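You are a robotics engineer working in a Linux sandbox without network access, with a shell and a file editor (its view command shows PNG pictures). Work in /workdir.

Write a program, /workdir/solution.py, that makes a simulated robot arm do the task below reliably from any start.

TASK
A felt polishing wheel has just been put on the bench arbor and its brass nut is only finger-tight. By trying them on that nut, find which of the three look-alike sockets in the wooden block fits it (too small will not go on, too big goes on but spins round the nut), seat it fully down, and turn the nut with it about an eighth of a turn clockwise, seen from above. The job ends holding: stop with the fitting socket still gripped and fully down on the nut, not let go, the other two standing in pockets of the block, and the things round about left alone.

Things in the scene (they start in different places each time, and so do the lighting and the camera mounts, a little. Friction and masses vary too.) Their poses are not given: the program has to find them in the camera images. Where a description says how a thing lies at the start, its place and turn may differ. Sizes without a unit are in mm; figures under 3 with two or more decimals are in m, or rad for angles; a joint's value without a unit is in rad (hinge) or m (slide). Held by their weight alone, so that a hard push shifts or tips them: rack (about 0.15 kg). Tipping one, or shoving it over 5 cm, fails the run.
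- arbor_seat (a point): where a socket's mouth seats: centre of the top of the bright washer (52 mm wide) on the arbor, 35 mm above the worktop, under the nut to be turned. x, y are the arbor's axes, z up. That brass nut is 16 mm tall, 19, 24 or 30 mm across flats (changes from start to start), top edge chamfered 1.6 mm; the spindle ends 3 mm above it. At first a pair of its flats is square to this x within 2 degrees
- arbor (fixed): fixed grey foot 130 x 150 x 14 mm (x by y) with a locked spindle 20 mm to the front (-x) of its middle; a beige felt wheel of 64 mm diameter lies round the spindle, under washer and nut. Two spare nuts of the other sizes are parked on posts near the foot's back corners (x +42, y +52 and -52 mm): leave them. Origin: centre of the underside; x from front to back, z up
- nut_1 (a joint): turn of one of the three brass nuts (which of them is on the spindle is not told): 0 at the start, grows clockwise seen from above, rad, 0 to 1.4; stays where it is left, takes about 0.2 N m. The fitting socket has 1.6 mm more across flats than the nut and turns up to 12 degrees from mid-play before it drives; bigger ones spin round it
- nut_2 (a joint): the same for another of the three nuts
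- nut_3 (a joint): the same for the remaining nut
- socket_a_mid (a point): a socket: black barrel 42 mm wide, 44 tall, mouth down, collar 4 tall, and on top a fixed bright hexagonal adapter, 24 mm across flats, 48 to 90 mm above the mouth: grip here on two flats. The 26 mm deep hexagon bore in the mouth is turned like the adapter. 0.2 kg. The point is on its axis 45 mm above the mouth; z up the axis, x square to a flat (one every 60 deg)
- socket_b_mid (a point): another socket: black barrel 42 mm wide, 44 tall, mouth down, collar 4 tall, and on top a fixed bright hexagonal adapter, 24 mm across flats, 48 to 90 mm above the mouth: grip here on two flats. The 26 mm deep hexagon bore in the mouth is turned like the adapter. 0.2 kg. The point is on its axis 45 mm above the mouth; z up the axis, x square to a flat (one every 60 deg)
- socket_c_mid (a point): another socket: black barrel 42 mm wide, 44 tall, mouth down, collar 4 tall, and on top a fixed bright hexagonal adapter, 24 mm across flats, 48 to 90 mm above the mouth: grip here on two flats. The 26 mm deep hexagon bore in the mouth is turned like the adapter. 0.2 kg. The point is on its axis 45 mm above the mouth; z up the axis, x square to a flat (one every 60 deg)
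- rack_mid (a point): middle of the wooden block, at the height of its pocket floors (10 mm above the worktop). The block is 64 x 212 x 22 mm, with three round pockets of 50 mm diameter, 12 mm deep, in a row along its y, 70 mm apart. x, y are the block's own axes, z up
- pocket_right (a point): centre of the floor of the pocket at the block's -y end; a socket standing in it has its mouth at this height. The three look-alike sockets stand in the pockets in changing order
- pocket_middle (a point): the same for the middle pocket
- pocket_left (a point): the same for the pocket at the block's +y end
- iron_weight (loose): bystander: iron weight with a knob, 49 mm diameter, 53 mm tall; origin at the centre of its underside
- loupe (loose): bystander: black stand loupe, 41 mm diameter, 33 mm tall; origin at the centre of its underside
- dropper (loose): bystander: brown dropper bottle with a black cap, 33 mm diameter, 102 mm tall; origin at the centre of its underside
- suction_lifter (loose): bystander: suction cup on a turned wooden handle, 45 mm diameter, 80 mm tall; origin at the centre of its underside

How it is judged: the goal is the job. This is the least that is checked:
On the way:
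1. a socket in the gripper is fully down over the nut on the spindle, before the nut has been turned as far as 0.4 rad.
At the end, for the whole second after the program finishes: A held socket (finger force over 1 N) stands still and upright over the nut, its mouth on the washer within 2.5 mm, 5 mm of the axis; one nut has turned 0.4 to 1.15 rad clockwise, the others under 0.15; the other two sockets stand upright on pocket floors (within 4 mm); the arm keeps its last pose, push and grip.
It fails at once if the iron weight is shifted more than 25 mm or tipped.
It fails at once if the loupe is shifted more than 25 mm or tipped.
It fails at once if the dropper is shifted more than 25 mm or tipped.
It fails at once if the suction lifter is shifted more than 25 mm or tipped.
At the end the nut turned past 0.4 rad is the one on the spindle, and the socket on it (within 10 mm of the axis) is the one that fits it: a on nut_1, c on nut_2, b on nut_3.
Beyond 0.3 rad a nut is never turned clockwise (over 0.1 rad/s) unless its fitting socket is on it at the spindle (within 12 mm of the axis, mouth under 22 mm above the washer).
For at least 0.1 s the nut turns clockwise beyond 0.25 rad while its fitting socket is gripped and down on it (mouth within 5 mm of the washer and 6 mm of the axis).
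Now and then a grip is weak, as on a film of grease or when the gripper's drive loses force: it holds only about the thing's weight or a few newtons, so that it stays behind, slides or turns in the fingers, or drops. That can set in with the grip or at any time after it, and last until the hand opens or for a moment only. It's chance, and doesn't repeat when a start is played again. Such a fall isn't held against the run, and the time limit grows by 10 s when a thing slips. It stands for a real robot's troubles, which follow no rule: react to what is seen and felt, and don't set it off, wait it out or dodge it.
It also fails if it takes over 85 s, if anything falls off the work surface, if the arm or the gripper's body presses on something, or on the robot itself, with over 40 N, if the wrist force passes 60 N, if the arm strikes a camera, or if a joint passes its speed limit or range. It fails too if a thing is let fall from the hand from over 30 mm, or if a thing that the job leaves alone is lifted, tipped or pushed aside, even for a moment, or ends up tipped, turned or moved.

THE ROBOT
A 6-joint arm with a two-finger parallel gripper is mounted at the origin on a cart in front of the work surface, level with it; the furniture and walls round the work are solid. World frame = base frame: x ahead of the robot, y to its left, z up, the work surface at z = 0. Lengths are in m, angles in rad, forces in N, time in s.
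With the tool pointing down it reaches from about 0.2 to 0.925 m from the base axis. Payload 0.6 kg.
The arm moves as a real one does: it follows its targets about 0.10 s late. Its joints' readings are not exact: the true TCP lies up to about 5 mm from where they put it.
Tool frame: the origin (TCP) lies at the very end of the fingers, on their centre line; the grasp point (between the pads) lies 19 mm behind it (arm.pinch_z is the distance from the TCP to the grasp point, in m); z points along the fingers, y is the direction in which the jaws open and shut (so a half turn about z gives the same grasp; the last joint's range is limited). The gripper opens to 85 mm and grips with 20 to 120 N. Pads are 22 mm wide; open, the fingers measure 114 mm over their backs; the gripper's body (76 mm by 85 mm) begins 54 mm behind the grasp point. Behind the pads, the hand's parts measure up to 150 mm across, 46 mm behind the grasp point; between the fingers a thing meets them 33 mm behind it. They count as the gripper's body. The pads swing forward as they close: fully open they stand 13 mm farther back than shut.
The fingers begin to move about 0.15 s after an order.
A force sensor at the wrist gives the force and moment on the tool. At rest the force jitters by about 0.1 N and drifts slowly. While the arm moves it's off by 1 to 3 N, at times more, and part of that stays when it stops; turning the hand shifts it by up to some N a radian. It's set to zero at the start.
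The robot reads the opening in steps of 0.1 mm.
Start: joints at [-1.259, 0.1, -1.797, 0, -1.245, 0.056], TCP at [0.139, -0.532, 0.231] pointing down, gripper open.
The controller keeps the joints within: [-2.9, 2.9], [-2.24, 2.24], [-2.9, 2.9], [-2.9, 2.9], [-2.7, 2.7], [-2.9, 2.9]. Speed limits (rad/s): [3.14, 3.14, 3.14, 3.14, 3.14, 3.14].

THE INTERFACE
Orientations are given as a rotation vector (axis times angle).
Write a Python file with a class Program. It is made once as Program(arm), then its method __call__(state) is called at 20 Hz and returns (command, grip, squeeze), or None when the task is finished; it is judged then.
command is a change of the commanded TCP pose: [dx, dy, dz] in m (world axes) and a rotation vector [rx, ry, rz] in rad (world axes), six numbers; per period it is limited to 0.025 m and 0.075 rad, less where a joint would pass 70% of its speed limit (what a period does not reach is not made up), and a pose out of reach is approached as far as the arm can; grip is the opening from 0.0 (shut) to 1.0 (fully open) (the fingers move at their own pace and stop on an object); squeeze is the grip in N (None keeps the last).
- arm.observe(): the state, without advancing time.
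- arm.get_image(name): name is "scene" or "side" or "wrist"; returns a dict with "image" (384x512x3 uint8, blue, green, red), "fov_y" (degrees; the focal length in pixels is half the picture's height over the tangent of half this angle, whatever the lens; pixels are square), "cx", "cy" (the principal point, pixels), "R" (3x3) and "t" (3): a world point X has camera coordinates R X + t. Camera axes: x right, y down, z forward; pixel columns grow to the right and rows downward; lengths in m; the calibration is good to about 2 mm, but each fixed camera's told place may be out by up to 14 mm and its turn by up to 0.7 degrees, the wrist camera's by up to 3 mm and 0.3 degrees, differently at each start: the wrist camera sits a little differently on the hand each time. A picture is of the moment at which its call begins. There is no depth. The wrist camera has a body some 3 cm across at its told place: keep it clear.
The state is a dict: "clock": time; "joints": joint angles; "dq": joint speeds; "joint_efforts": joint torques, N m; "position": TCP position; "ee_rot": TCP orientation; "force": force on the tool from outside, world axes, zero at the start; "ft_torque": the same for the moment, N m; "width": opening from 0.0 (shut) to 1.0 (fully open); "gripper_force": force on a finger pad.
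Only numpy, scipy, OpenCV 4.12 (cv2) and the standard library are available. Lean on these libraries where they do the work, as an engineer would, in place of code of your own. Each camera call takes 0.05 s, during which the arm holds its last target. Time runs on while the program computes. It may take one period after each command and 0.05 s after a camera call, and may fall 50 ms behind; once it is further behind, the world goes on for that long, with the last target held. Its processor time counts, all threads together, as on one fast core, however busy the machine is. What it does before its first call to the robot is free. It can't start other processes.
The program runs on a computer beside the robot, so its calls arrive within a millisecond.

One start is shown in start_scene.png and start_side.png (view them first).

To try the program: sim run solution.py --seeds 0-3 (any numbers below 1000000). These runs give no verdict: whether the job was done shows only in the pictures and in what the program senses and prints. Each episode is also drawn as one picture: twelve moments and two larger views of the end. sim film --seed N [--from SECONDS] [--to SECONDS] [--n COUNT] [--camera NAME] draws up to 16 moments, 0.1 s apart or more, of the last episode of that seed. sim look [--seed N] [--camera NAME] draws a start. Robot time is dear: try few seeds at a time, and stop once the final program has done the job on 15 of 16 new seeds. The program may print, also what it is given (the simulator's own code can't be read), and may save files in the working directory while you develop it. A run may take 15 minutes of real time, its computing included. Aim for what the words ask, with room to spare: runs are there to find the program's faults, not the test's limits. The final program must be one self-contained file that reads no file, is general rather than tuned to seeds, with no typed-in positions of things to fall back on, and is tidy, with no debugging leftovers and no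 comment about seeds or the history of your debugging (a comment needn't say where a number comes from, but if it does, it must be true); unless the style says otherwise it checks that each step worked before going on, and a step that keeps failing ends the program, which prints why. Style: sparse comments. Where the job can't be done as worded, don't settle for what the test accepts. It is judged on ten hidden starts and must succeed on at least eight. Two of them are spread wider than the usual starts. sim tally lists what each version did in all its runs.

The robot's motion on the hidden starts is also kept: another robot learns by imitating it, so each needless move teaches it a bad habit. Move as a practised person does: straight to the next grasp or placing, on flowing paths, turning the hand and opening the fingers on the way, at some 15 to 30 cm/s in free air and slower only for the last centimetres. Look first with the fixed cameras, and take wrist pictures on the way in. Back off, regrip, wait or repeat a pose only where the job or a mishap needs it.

View /workdir/start_scene.png

View /workdir/start_side.png

```bash
cd /workdir; ls -la; sim --help; sim run --help; sim look --help; sim film --help; nproc; python3 -c "import cv2,scipy,numpy;print(cv2.__version__,scipy.__version__,numpy.__version__)"
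```

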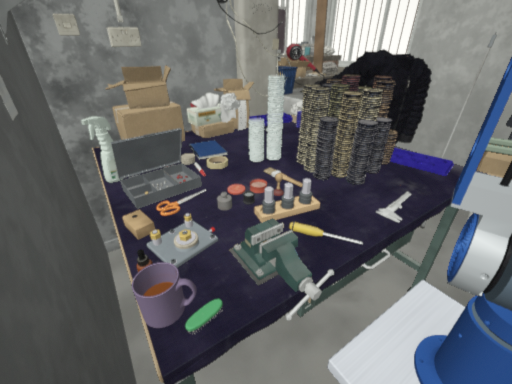

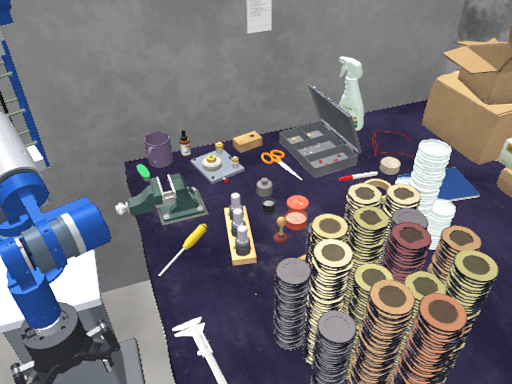

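```text
total 616
drwxr-xr-x  3 agent agent   4096 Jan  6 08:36 .
drwxr-xr-x 23 root  root    4096 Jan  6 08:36 ..
drwxr-xr-x  2 agent agent   4096 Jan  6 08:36 pics
-rw-r--r--  1 agent agent 263518 Jan  1  1970 start_scene.png
-rw-r--r--  1 agent agent 349059 Jan  1  1970 start_side.png
usage: sim [-h] {run,look,film,tally} ...

positional arguments:
  {run,look,film,tally}

options:
  -h, --help            show this help message and exit
usage: sim run [-h] [--seeds SEEDS] [--film] program

positional arguments:
  program

options:
  -h, --help     show this help message and exit
  --seeds SEEDS
  --film
usage: sim look [-h] [--seed SEED] [--camera CAMERA]

options:
  -h, --help       show this help message and exit
  --seed SEED
  --camera CAMERA
usage: sim film [-h] [--seed SEED] [--from START] [--to STOP] [--n N]
                [--camera CAMERA]

options:
  -h, --help       show this help message and exit
  --seed SEED
  --from START
  --to STOP
  --n N
  --camera CAMERA
4
4.12.0 1.16.1 2.3.5
```

```bash
cd /workdir; mkdir -p d; cat > grab.py <<'E'
import numpy as np, pickle, time, os, glob
class Program:
    def __init__(s, arm): s.arm=arm
    def __call__(s, st):
        d={n:s.arm.get_image(n) for n in ("scene","side","wrist")}
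        d['st']=st; d['pz']=s.arm.pinch_z
        k=len(glob.glob('/workdir/d/g*.pkl'))
        pickle.dump(d,open('/workdir/d/g%02d.pkl'%k,'wb'))
        print(k, dir(s.arm))
        np.set_printoptions(precision=4,suppress=True)
        if k==0: print(st)
        for n in ("scene","side","wrist"):
            c=d[n]; print(n,{a:c[a] for a in c if a not in('image','R','t')}, -c['R'].T@c['t'], c['R'].ravel())
        return None
E
sim run grab.py --seeds 0-0; ls d pics; sim tally
```

```text
seed 0: ran (1.45 s)
  peaks (forces smoothed over 0.04 s; joint_speed as a share of its limit): {'wrist_N': 0.02, 'joint_speed': 0.0}
  printed:
    0 ['PlanningError', '__class__', '__delattr__', '__dict__', '__dir__', '__doc__', '__eq__', '__format__', '__ge__', '__getattribute__', '__getstate__', '__gt__', '__hash__', '__init__', '__init_subclass__', '__le__', '__lt__', '__module__', '__ne__', '__new__', '__reduce__', '__reduce_ex__', '__repr__', '__setattr__', '__sizeof__', '__str__', '__subclasshook__', '__weakref__', 'get_image', 'observe', 'pinch_z']
    {'clock': 0.0, 'joints': array([-1.2586,  0.1003, -1.7971,  0.0001, -1.2448,  0.0564]), 'dq': array([ 0.0009, -0.0004, -0.0021, -0.0004, -0.0003, -0.0002]), 'joint_efforts': array([  0.0507, -16.8267,  14.8754,  -0.516 ,   0.0116,   0.0257]), 'position': array([ 0.1392, -0.5321,  0.231 ]), 'ee_rot': array([-2.4863,  1.9197,  0.0007]), 'force': array([0., 0., 0.]), 'ft_torque': array([-0.    , -0.0005,  0.0003]), 'gripper_force': 0.0, 'width': 1.0000936768149882}
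    scene {'fov_y': 74.0, 'cx': 254.3819169867935, 'cy': 190.23715724058394} [0.0296 0.3792 0.4926] [-0.585  -0.8106 -0.0265 -0.4082  0.3225 -0.854   0.7008 -0.4888 -0.5196]
    side {'fov_y': 45.67177070330188, 'cx': 255.97164894048402, 'cy': 197.32357898950428} [ 0.2882 -0.9487  0.9138] [ 0.9335 -0.3577 -0.0249 -0.251  -0.602  -0.758   0.2562  0.7139 -0.6518]
    wrist {'fov_y': 55.533837979274075, 'cx': 254.39139979334024, 'cy': 195.6523124331701} [ 0.1388 -0.6091  0.3748] [-0.9674 -0.2534 -0.0002 -0.2426  0.9258  0.2898 -0.0732  0.2804 -0.9571]
1 run
d:
g00.pkl

pics:
version 1, grab.py: 1 runs, on seeds 0; peak wrist force 0 N, highest fall 0 mm, largest shift of a thing to be left alone 0 mm
The program as it stands hasn't run.
```

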